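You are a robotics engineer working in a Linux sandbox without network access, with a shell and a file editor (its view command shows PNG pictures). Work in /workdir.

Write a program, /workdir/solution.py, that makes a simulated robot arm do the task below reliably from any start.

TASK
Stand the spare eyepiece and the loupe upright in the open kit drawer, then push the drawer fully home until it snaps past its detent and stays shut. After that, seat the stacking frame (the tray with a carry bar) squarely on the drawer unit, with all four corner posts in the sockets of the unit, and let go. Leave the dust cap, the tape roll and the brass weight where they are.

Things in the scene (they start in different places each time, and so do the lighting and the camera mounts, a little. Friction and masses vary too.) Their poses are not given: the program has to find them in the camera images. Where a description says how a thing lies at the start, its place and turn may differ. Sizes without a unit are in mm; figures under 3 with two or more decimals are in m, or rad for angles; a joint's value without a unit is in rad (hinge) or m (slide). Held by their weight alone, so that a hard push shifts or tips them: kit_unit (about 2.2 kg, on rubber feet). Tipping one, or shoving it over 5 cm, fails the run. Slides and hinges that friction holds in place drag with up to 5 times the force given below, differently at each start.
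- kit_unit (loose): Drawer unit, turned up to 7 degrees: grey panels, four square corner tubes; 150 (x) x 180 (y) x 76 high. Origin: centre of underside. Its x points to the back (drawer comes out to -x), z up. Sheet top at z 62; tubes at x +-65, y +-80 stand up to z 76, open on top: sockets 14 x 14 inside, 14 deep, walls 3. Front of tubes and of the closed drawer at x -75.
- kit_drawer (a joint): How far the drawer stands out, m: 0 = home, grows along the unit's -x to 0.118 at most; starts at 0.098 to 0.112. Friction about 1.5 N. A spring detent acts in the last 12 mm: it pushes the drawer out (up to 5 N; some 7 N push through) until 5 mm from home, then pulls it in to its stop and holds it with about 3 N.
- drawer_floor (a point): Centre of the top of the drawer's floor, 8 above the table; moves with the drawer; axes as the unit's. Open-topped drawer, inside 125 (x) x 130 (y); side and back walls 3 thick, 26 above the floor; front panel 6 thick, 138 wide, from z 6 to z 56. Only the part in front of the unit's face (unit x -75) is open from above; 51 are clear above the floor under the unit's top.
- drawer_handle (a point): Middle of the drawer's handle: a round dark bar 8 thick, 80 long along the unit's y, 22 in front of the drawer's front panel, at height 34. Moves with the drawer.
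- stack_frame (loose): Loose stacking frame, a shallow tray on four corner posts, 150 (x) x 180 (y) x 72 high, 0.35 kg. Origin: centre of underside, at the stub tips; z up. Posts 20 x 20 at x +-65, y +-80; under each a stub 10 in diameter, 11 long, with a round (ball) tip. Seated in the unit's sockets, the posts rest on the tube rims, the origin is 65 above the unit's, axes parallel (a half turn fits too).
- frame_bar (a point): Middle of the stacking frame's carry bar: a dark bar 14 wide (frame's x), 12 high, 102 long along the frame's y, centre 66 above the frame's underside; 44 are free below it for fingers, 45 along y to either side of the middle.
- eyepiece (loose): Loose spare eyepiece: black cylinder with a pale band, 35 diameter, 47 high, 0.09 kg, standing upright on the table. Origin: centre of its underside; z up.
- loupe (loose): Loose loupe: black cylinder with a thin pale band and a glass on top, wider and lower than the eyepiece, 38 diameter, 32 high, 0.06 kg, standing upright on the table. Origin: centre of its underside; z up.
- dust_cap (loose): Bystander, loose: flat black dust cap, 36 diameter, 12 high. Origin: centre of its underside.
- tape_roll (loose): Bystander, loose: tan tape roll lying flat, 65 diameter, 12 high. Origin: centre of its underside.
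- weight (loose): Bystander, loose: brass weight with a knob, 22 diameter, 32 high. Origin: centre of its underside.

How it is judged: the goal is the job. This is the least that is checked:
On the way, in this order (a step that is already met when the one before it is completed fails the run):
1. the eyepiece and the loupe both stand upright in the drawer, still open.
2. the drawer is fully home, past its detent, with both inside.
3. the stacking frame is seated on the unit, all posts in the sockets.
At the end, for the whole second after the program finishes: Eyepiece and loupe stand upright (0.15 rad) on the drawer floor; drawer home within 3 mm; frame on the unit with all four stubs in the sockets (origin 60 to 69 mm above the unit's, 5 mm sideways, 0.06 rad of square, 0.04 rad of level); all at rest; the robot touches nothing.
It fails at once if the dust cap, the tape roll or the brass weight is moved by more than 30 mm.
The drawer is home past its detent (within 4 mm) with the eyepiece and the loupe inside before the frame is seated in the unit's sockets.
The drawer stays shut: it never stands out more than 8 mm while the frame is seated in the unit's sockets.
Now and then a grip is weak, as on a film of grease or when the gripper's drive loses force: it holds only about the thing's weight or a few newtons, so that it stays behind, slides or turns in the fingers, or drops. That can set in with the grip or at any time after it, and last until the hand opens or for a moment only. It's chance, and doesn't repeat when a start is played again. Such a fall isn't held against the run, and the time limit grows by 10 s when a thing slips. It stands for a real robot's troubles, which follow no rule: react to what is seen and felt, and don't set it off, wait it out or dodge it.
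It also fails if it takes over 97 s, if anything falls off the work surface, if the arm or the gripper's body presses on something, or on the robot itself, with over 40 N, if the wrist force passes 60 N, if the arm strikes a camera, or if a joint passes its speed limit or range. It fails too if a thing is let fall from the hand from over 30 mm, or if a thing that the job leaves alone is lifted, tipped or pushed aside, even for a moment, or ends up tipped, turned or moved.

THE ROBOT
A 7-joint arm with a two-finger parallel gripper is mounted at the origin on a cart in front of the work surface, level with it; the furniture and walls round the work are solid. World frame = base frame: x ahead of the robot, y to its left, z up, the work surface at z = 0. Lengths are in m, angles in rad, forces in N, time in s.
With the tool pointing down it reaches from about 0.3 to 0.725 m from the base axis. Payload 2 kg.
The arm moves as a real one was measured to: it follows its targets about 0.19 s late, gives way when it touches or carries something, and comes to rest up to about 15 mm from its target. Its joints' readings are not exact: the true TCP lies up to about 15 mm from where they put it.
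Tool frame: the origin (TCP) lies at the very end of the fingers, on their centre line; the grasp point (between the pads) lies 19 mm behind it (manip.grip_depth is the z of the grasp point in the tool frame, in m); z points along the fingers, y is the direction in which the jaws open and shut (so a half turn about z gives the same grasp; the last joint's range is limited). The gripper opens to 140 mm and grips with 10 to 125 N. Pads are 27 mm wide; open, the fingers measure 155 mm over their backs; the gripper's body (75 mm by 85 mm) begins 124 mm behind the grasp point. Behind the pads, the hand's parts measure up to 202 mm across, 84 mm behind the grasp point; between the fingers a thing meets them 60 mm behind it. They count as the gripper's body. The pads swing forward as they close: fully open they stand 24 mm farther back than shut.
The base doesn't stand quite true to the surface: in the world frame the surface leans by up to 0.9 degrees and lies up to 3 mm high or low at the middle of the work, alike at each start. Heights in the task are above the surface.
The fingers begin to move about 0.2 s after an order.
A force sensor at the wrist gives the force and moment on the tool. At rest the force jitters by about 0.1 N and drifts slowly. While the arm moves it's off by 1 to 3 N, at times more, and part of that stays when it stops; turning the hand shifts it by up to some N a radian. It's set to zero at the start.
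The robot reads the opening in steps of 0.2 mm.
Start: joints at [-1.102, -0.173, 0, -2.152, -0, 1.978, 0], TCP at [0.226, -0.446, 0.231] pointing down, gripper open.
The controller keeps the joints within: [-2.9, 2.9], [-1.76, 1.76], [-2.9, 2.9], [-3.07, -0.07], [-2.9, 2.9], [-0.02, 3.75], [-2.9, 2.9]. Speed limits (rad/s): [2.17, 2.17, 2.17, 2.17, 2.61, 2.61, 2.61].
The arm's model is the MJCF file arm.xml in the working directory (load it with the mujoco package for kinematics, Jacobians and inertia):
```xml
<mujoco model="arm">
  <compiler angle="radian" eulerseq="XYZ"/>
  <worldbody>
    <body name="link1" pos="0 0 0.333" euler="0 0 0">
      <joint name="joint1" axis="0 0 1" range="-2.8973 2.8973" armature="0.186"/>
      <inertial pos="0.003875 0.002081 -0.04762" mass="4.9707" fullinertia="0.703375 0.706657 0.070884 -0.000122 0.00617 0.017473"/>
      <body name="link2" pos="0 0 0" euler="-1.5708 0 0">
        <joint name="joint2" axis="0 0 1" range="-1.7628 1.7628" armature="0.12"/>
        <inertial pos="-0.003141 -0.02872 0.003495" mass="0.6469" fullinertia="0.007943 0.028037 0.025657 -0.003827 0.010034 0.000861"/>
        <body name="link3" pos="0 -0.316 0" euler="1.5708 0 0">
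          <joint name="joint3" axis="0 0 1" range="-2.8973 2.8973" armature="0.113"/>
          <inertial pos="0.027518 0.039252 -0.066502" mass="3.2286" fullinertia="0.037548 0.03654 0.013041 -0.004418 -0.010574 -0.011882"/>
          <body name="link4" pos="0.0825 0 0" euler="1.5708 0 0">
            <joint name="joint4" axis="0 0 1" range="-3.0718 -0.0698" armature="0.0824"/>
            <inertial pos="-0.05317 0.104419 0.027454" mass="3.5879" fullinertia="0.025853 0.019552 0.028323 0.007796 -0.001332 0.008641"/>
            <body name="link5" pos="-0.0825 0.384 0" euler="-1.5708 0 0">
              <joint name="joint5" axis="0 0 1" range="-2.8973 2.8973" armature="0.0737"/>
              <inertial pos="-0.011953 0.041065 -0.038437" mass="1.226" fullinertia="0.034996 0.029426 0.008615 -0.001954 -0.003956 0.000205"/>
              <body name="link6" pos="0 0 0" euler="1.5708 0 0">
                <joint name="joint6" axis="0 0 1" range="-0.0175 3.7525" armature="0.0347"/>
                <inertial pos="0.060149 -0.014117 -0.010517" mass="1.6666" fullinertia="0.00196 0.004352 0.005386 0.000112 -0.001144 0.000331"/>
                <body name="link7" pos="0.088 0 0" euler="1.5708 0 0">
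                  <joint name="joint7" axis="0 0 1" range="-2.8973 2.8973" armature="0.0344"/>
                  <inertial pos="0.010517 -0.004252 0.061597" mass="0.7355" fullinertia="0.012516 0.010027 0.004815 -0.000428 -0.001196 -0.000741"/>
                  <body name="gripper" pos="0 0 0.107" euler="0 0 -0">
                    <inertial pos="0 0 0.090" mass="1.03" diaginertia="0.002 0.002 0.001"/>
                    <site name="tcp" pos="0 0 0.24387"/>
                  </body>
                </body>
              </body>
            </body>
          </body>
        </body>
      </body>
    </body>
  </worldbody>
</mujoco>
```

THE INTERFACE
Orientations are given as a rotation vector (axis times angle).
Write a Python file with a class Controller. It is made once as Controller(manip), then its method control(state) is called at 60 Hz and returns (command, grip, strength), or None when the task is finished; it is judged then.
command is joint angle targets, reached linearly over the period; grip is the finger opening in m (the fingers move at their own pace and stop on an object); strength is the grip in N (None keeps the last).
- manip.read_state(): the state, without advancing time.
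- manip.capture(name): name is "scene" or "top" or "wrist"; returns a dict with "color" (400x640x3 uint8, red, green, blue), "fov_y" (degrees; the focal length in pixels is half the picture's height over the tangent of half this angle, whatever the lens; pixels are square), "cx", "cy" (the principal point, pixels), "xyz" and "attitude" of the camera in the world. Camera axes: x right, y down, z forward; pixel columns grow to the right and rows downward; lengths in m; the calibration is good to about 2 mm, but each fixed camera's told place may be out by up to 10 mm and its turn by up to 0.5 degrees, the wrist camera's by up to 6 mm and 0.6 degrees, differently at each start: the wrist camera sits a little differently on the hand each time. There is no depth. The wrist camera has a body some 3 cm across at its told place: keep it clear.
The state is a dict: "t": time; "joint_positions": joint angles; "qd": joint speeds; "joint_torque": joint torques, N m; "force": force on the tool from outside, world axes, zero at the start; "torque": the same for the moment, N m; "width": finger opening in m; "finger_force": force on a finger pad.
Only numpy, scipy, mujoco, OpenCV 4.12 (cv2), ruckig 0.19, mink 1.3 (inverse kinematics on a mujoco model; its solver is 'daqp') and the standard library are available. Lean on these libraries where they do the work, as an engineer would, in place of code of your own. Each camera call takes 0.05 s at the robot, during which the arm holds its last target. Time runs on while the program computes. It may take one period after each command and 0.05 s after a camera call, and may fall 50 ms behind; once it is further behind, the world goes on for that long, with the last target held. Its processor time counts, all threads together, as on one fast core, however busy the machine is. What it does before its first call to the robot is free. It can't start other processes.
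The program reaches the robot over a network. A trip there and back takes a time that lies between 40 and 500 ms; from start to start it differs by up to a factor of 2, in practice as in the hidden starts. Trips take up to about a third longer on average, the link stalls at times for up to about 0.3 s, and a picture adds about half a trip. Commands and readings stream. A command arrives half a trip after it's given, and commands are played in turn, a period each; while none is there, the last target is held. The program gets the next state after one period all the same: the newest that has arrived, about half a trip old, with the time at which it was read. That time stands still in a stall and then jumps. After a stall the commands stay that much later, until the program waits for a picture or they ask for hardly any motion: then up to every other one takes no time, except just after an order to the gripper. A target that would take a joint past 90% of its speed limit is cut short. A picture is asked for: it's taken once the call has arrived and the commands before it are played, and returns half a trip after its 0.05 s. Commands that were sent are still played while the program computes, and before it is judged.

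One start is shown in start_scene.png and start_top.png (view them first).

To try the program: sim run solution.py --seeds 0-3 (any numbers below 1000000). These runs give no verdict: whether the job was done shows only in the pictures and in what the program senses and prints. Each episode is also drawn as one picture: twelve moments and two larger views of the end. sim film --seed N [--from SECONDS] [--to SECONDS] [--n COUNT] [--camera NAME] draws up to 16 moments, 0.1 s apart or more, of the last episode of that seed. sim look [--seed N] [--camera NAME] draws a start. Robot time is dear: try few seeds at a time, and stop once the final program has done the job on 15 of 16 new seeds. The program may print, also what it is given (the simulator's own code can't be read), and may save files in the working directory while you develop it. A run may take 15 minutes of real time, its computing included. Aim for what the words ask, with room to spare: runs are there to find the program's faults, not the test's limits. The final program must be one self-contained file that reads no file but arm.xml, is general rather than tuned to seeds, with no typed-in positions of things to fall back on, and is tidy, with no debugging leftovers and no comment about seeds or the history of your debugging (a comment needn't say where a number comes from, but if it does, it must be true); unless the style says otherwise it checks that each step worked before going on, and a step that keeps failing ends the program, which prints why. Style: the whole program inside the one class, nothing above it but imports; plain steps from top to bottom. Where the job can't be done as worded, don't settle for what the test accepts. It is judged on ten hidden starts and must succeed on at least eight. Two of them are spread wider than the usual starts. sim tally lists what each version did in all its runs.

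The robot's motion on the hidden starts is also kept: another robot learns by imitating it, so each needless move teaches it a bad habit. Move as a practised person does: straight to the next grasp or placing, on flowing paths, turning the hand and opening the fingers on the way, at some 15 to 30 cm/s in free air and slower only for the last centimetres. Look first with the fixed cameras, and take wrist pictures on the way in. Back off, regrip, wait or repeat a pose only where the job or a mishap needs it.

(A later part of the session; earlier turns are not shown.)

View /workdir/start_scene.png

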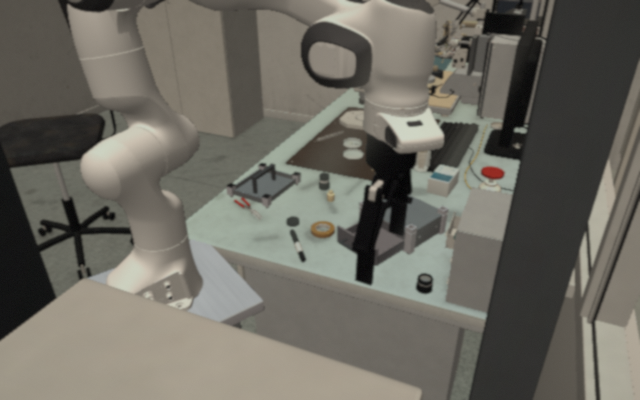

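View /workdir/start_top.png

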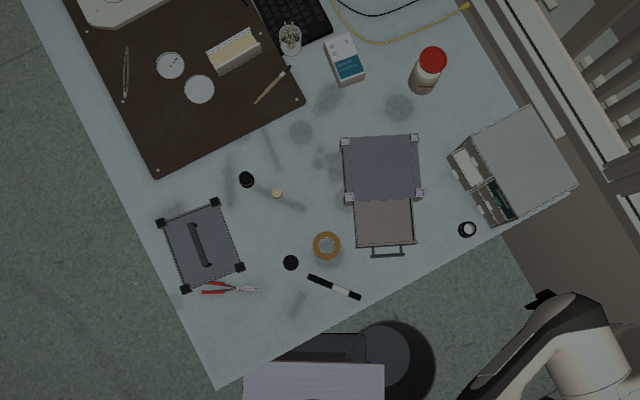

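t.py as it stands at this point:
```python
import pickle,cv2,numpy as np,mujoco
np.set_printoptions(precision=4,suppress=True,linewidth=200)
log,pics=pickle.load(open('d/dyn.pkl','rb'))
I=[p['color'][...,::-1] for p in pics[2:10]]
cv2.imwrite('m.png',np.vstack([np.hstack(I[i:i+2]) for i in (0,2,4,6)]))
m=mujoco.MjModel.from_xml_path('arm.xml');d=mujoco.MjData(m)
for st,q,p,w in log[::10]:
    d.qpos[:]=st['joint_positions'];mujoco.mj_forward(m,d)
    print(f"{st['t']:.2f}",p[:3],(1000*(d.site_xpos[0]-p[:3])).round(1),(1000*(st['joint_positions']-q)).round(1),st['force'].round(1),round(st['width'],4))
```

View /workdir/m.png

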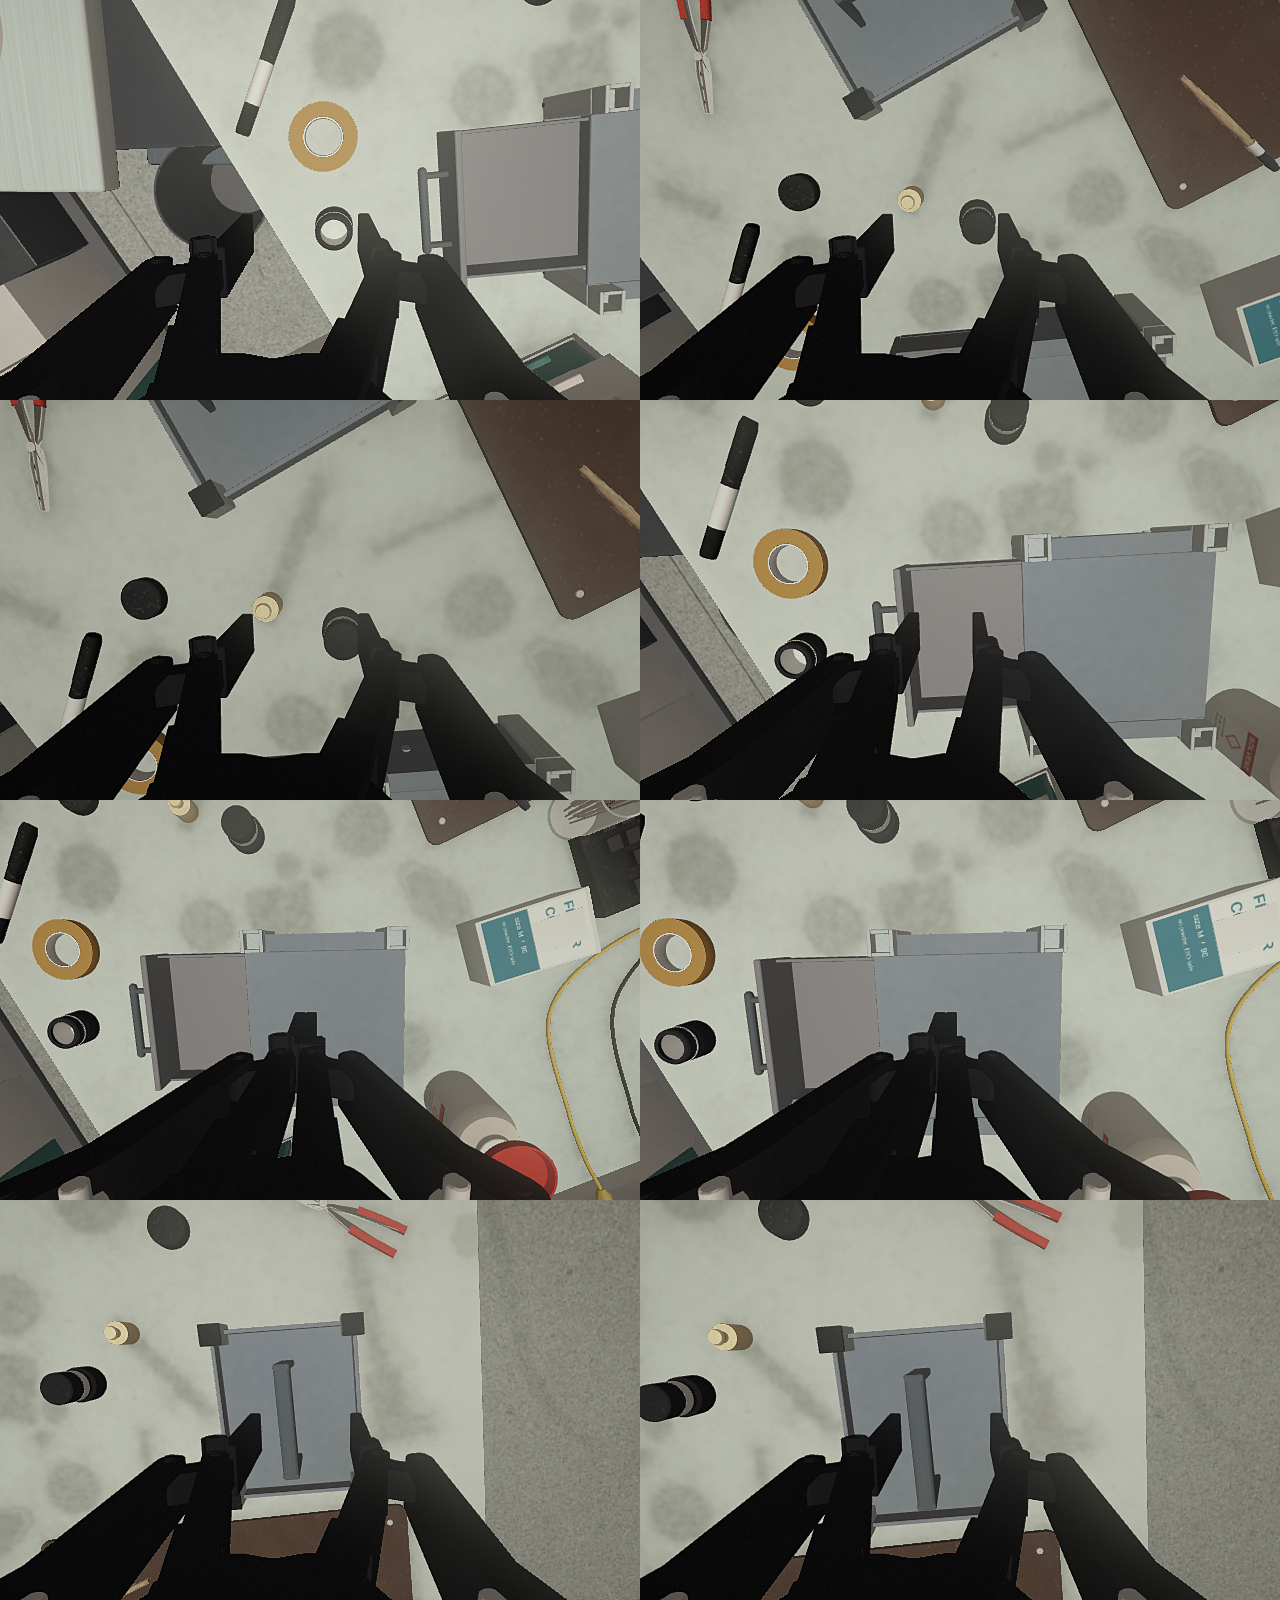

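```bash
cd /workdir; cat > t.py <<'E'
import pickle,cv2,numpy as np,mujoco
from scipy.signal import savgol_filter as sg
np.set_printoptions(precision=3,suppress=True,linewidth=200)
log,pics=pickle.load(open('d/dyn.pkl','rb'))
m=mujoco.MjModel.from_xml_path('arm.xml');d=mujoco.MjData(m)
t=np.array([l[0]['t'] for l in log]);print(np.diff(t)[:130].round(3))
for st,q,p,w in log[::12]:
    d.qpos[:]=st['joint_positions'];d.qvel[:]=st['qd'];mujoco.mj_forward(m,d)
    J=np.zeros((6,7));mujoco.mj_jacSite(m,d,J[:3],J[3:],0)
    K=np.diag([40,30,50,25,35,25,10.])+J.T@np.diag([400,400,400,15,15,15])@J
    K2=np.diag([40,30,50,25,35,25,10.])+J.T@np.diag([750,750,750,15,15,15])@J
    if abs(st['qd']).max()<.01: print(f"{st['t']:.2f}",(st['joint_torque']-d.qfrc_bias).round(2),(K@(q-d.qpos)).round(2),(K2@(q-d.qpos)).round(2))
E
python t.py
```

```text
[0.283 0.008 0.025 0.017 0.008 0.017 0.025 0.008 0.025 0.017 0.017 0.017 0.017 0.017 0.017 0.008 0.017 0.017 0.025 0.008 0.025 0.008 0.017 0.017 0.025 0.017 0.008 0.025 0.008 0.017 0.017 0.025 0.017
 0.017 0.017 0.008 0.017 0.025 0.017 0.008 0.017 0.017 0.025 0.008 0.017 0.017 0.025 0.017 0.008 0.025 0.008 0.025 0.017 0.017 0.017 0.008 0.025 0.017 0.008 0.017 0.025 0.017 0.017 0.008 0.017 0.017
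 0.017 0.017 0.025 0.017 0.008 0.025 0.    0.    0.    0.058 0.025 0.008 0.017 0.025 0.017 0.008 0.017 0.017 0.017 0.025 0.017 0.017 0.008 0.017 0.017 0.017 0.017 0.017 0.025 0.008 0.017 0.017 0.025
 0.008 0.025 0.008 0.017 0.017 0.025 0.008 0.025 0.008 0.025 0.017 0.008 0.017 0.025 0.017 0.017 0.008 0.025 0.008 0.025 0.017 0.008 0.025 0.017 0.008 0.025 0.008 0.025 0.008 0.017 0.025]
0.00 [ 0.2  -0.36  0.26  0.03  0.03 -0.03 -0.01] [ 0.   -0.07 -0.   -0.03 -0.    0.07  0.  ] [ 0.   -0.07  0.   -0.03 -0.    0.07  0.  ]
0.47 [ 0.23 -0.26  0.27 -0.2   0.02 -0.02 -0.01] [ 0.7   0.09  0.45 -0.76  0.35 -0.14  0.18] [ 1.19  0.36  0.92 -1.22  0.63 -0.4   0.18]
2.66 [ 0.58 -0.09 -0.4  -0.16  0.2   0.63  0.37] [ 0.54 -0.52 -0.54  0.85  0.34  1.25  0.44] [ 0.79 -0.75 -0.34  1.52  0.47  1.73  0.44]
2.87 [ 0.6  -0.11 -0.4  -0.13  0.2   0.62  0.39] [ 0.55 -0.51 -0.53  0.82  0.33  1.24  0.42] [ 0.8  -0.73 -0.33  1.49  0.46  1.7   0.42]
3.07 [ 0.59 -0.11 -0.4  -0.15  0.19  0.64  0.39] [ 0.55 -0.51 -0.53  0.82  0.33  1.24  0.42] [ 0.79 -0.73 -0.33  1.49  0.46  1.7   0.42]
3.26 [ 0.57 -0.1  -0.4  -0.12  0.17  0.63  0.39] [ 0.55 -0.51 -0.52  0.83  0.33  1.24  0.42] [ 0.8  -0.73 -0.32  1.49  0.46  1.7   0.42]
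3.62 [ 0.64 -0.11 -0.38 -0.12  0.17  0.65  0.37] [ 1.97 -0.49  0.18  1.24  0.79  1.44  0.55] [ 2.99 -0.81  1.01  2.17  1.33  2.08  0.55]
5.62 [ 0.66 -0.19 -0.24  1.52  0.14 -0.52  0.38] [ 0.41 -0.57 -0.47  1.58  0.22 -0.36  0.42] [ 0.6  -1.44 -0.28  2.54  0.3   0.02  0.42]
5.82 [ 0.65 -0.16 -0.24  1.52  0.13 -0.52  0.39] [ 0.41 -0.58 -0.48  1.59  0.22 -0.35  0.42] [ 0.59 -1.45 -0.29  2.55  0.3   0.03  0.42]
6.03 [ 0.68 -0.17 -0.23  1.51  0.14 -0.53  0.39] [ 0.41 -0.58 -0.48  1.59  0.22 -0.35  0.42] [ 0.59 -1.46 -0.29  2.56  0.29  0.03  0.42]
6.38 [ 0.65 -0.11 -0.24  1.45  0.18 -0.52  0.39] [ 0.41  0.74 -0.48  0.56  0.23 -0.23  0.42] [ 0.6   0.83 -0.29  0.75  0.3  -0.01  0.42]
7.38 [ 0.68 -0.66 -0.25  0.31  0.13  0.66  0.38] [ 0.38 -1.27 -0.5   1.36  0.2   1.34  0.41] [ 0.53 -2.02 -0.34  2.46  0.26  1.92  0.41]
7.58 [ 0.65 -0.67 -0.24  0.3   0.17  0.7   0.38] [ 0.38 -1.24 -0.5   1.32  0.2   1.3   0.41] [ 0.53 -1.97 -0.34  2.38  0.26  1.86  0.41]
7.78 [ 0.68 -0.67 -0.26  0.32  0.15  0.67  0.41] [ 0.38 -1.23 -0.5   1.31  0.2   1.3   0.41] [ 0.53 -1.96 -0.33  2.37  0.26  1.85  0.41]
7.97 [ 0.65 -0.67 -0.25  0.29  0.15  0.68  0.39] [ 0.37 -1.24 -0.51  1.31  0.2   1.3   0.41] [ 0.52 -1.96 -0.35  2.37  0.26  1.85  0.41]
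8.32 [ 0.64 -0.67 -0.26  0.31  0.12  0.65  0.38] [-0.86 -1.48 -1.48  1.24 -0.16  1.18  0.29] [-1.54 -2.33 -2.2   2.29 -0.41  1.67  0.29]
9.93 [ 0.39 -1.86  0.86  1.42 -0.11 -0.53 -0.37] [ 0.16 -1.84  0.65  1.24 -0.1  -0.71 -0.39] [ 0.27 -3.26  0.76  2.18 -0.05 -0.66 -0.39]
10.12 [ 0.4  -1.86  0.87  1.42 -0.15 -0.55 -0.35] [ 0.15 -1.86  0.63  1.27 -0.09 -0.69 -0.37] [ 0.25 -3.29  0.74  2.23 -0.05 -0.62 -0.37]
10.32 [ 0.39 -1.89  0.86  1.42 -0.12 -0.55 -0.42] [ 0.15 -1.85  0.64  1.27 -0.09 -0.69 -0.37] [ 0.26 -3.29  0.75  2.22 -0.05 -0.62 -0.37]
10.53 [ 0.4  -1.87  0.87  1.4  -0.16 -0.54 -0.41] [ 0.15 -1.85  0.63  1.26 -0.09 -0.69 -0.37] [ 0.25 -3.28  0.74  2.21 -0.05 -0.63 -0.37]
10.88 [ 0.38 -1.86  0.88  1.41 -0.11 -0.53 -0.4 ] [ 0.2  -1.91  0.68  1.46 -0.07 -0.63 -0.37] [ 0.34 -3.42  0.82  2.54 -0.02 -0.5  -0.37]
11.08 [ 0.49 -1.79  0.96  1.68 -0.14 -0.5  -0.38] [ 0.85 -2.75  1.18  4.37  0.12  0.19 -0.33] [ 1.42 -5.44  1.77  7.32  0.34  1.36 -0.33]
12.89 [ 1.05 -0.14  0.83  1.62  0.19 -0.56  0.41] [ 0.76 -0.57  0.67  1.88  0.45 -0.32  0.42] [ 1.48 -1.58  1.41  2.88  0.75  0.11  0.42]
13.08 [ 1.08 -0.15  0.81  1.63  0.18 -0.54  0.39] [ 0.76 -0.54  0.67  1.84  0.45 -0.32  0.42] [ 1.48 -1.52  1.41  2.82  0.75  0.1   0.42]
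13.29 [ 1.06 -0.18  0.78  1.64  0.21 -0.55  0.39] [ 0.75 -0.53  0.66  1.84  0.44 -0.32  0.42] [ 1.47 -1.51  1.39  2.81  0.75  0.11  0.42]
13.64 [ 1.09 -0.08  0.82  1.59  0.22 -0.56  0.4 ] [ 0.75  0.48  0.66  1.02  0.44 -0.25  0.42] [1.47 0.33 1.4  1.4  0.75 0.06 0.42]
14.83 [ 1.06 -0.9   0.81  0.27  0.18  0.66  0.37] [ 0.76 -1.27  0.69  1.04  0.44  1.23  0.42] [ 1.47 -2.    1.43  1.93  0.72  1.73  0.42]
15.04 [ 1.09 -0.88  0.79  0.22  0.19  0.67  0.41] [ 0.75 -1.26  0.68  1.02  0.43  1.22  0.42] [ 1.46 -1.98  1.42  1.9   0.72  1.7   0.42]
15.23 [ 1.07 -0.89  0.79  0.26  0.19  0.66  0.4 ] [ 0.75 -1.26  0.68  1.02  0.43  1.21  0.42] [ 1.47 -1.99  1.42  1.9   0.72  1.7   0.42]
15.44 [ 1.07 -0.88  0.81  0.26  0.19  0.65  0.39] [ 0.75 -1.26  0.69  1.02  0.44  1.22  0.42] [ 1.47 -1.99  1.43  1.91  0.72  1.7   0.42]
15.83 [ 1.1  -0.88  0.8   0.24  0.15  0.64  0.4 ] [ 1.55 -1.31  1.37  0.64  0.56  1.08  0.17] [ 2.72 -1.96  2.59  1.32  1.03  1.41  0.17]
18.63 [ 0.73 -1.91 -0.15 -0.03 -0.14  0.54 -0.4 ] [ 0.55 -1.93 -0.31  0.4  -0.17  0.65 -0.39] [ 0.5  -2.79 -0.37  0.99 -0.19  0.69 -0.39]
18.83 [ 0.72 -1.88 -0.14 -0.05 -0.15  0.52 -0.4 ] [ 0.56 -1.92 -0.31  0.39 -0.16  0.65 -0.38] [ 0.51 -2.78 -0.36  0.98 -0.18  0.68 -0.38]
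19.03 [ 0.71 -1.91 -0.15 -0.05 -0.13  0.52 -0.4 ] [ 0.55 -1.92 -0.31  0.39 -0.16  0.65 -0.38] [ 0.51 -2.78 -0.36  0.97 -0.19  0.68 -0.38]
19.38 [ 0.72 -1.9  -0.15 -0.02 -0.14  0.51 -0.39] [ 0.56 -1.75 -0.31  0.26 -0.16  0.67 -0.38] [ 0.51 -2.49 -0.36  0.74 -0.18  0.68 -0.38]
19.59 [ 0.72 -1.48 -0.18 -0.33 -0.12  0.55 -0.39] [ 0.55  0.5  -0.32 -1.53 -0.16  0.92 -0.38] [ 0.51  1.46 -0.36 -2.39 -0.18  0.69 -0.38]
20.79 [ 0.72 -0.37 -0.16  0.09 -0.17  0.58 -0.39] [ 0.53 -0.89 -0.35  0.94 -0.19  1.11 -0.38] [ 0.46 -1.37 -0.42  1.72 -0.22  1.54 -0.38]
20.99 [ 0.7  -0.38 -0.18  0.12 -0.18  0.57 -0.39] [ 0.53 -0.88 -0.34  0.93 -0.19  1.1  -0.38] [ 0.47 -1.36 -0.41  1.71 -0.22  1.53 -0.38]
21.18 [ 0.71 -0.37 -0.2   0.1  -0.19  0.59 -0.42] [ 0.53 -0.89 -0.34  0.94 -0.19  1.1  -0.38] [ 0.46 -1.37 -0.41  1.71 -0.22  1.53 -0.38]
21.54 [ 0.71 -0.4  -0.16  0.1  -0.17  0.6  -0.42] [ 0.42 -0.9  -0.43  1.19 -0.23  1.2  -0.38] [ 0.27 -1.45 -0.58  2.12 -0.28  1.73 -0.38]
21.74 [ 0.48 -0.24 -0.33  0.43 -0.15  0.55 -0.41] [ 0.15 -0.92 -0.64  1.76 -0.3   1.4  -0.4 ] [-0.17 -1.63 -0.97  3.03 -0.42  2.16 -0.4 ]
21.94 [ 0.48 -0.14 -0.23  0.6  -0.17  0.56 -0.4 ] [ 0.25 -0.87 -0.5   1.67 -0.26  1.33 -0.38] [ 0.02 -1.53 -0.75  2.88 -0.34  2.05 -0.38]
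22.15 [ 0.48 -0.14 -0.23  0.64 -0.17  0.61 -0.41] [ 0.29 -0.86 -0.43  1.66 -0.24  1.32 -0.38] [ 0.1  -1.52 -0.63  2.86 -0.31  2.03 -0.38]
22.34 [ 0.44 -0.12 -0.28  0.63 -0.14  0.57 -0.38] [ 0.29 -0.86 -0.44  1.66 -0.24  1.32 -0.38] [ 0.1  -1.52 -0.63  2.86 -0.31  2.03 -0.38]
22.55 [ 0.46 -0.14 -0.25  0.61 -0.14  0.58 -0.42] [ 0.3  -0.86 -0.43  1.66 -0.23  1.32 -0.38] [ 0.11 -1.52 -0.62  2.86 -0.3   2.03 -0.38]
22.74 [ 0.47 -0.13 -0.26  0.65 -0.15  0.6  -0.41] [ 0.29 -0.86 -0.44  1.66 -0.24  1.31 -0.38] [ 0.11 -1.51 -0.63  2.86 -0.31  2.03 -0.38]
22.95 [ 0.44 -0.08 -0.28  0.68 -0.18  0.57 -0.41] [-0.03 -0.91 -0.69  2.39 -0.33  1.59 -0.4 ] [-0.43 -1.77 -1.11  4.04 -0.48  2.59 -0.4 ]
23.15 [ 0.24  0.11 -0.3   1.2  -0.18  0.62 -0.42] [-0.   -0.87 -0.61  2.44 -0.31  1.57 -0.39] [-0.36 -1.74 -0.99  4.11 -0.44  2.59 -0.39]
23.35 [ 0.31  0.13 -0.21  1.17 -0.16  0.58 -0.39] [ 0.13 -0.84 -0.42  2.39 -0.26  1.53 -0.38] [-0.12 -1.68 -0.68  4.02 -0.35  2.53 -0.38]
23.55 [ 0.29  0.12 -0.26  1.17 -0.17  0.58 -0.38] [ 0.13 -0.84 -0.42  2.39 -0.25  1.53 -0.37] [-0.11 -1.68 -0.67  4.02 -0.34  2.53 -0.37]
23.75 [ 0.28  0.12 -0.24  1.18 -0.2   0.62 -0.41] [ 0.13 -0.84 -0.42  2.39 -0.25  1.53 -0.37] [-0.11 -1.69 -0.67  4.03 -0.35  2.53 -0.37]
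23.95 [ 0.27  0.13 -0.24  1.2  -0.15  0.59 -0.41] [ 0.13 -0.84 -0.42  2.39 -0.26  1.53 -0.38] [-0.12 -1.68 -0.68  4.03 -0.35  2.53 -0.38]
24.14 [ 0.26  0.11 -0.23  1.18 -0.16  0.59 -0.4 ] [ 0.37 -0.84 -0.23  2.51 -0.19  1.57 -0.36] [ 0.28 -1.72 -0.32  4.22 -0.22  2.62 -0.36]
24.34 [ 0.72  0.21  0.06  1.3  -0.13  0.57 -0.37] [ 0.92 -0.86  0.21  2.8  -0.03  1.68 -0.33] [ 1.19 -1.82  0.5   4.68  0.07  2.84 -0.33]
24.55 [ 1.05  0.2   0.35  1.45 -0.11  0.58 -0.33] [ 0.92 -0.85  0.21  2.76 -0.03  1.65 -0.33] [ 1.2  -1.8   0.51  4.63  0.07  2.79 -0.33]
24.74 [ 1.08  0.2   0.32  1.45 -0.15  0.59 -0.35] [ 0.92 -0.86  0.21  2.75 -0.03  1.64 -0.33] [ 1.2  -1.82  0.51  4.61  0.07  2.77 -0.33]
24.94 [ 1.06  0.22  0.36  1.43 -0.11  0.61 -0.37] [ 0.91 -0.87  0.2   2.75 -0.03  1.64 -0.33] [ 1.19 -1.82  0.49  4.6   0.07  2.77 -0.33]
25.14 [ 1.05  0.21  0.35  1.42 -0.14  0.58 -0.35] [ 0.92 -0.86  0.21  2.74 -0.03  1.63 -0.33] [ 1.2  -1.81  0.5   4.59  0.07  2.76 -0.33]
25.34 [ 1.08  0.19  0.34  1.42 -0.12  0.57 -0.36] [ 0.91 -0.86  0.21  2.74 -0.03  1.63 -0.33] [ 1.19 -1.81  0.5   4.59  0.07  2.76 -0.33]
25.55 [ 1.12  0.2   0.37  1.45 -0.16  0.59 -0.34] [ 1.59 -0.88  0.74  3.1   0.16  1.76 -0.29] [ 2.3  -1.93  1.5   5.17  0.43  3.04 -0.29]
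25.94 [ 0.97  0.18  0.21  1.45 -0.07  0.55 -0.22] [ 0.92 -0.82  0.19  2.73  0.03  1.57 -0.21] [ 1.23 -1.76  0.53  4.57  0.15  2.7  -0.21]
26.14 [ 1.04  0.19  0.28  1.46 -0.07  0.59 -0.21] [ 0.87 -0.85  0.15  2.71  0.02  1.56 -0.21] [ 1.16 -1.8   0.46  4.53  0.13  2.66 -0.21]
26.35 [ 1.04  0.17  0.31  1.43 -0.1   0.55 -0.24] [ 0.87 -0.85  0.16  2.7   0.02  1.55 -0.21] [ 1.16 -1.8   0.47  4.52  0.13  2.66 -0.21]
26.54 [ 1.    0.19  0.3   1.43 -0.08  0.54 -0.21] [ 0.87 -0.85  0.16  2.69  0.02  1.55 -0.21] [ 1.17 -1.79  0.47  4.51  0.13  2.65 -0.21]
```

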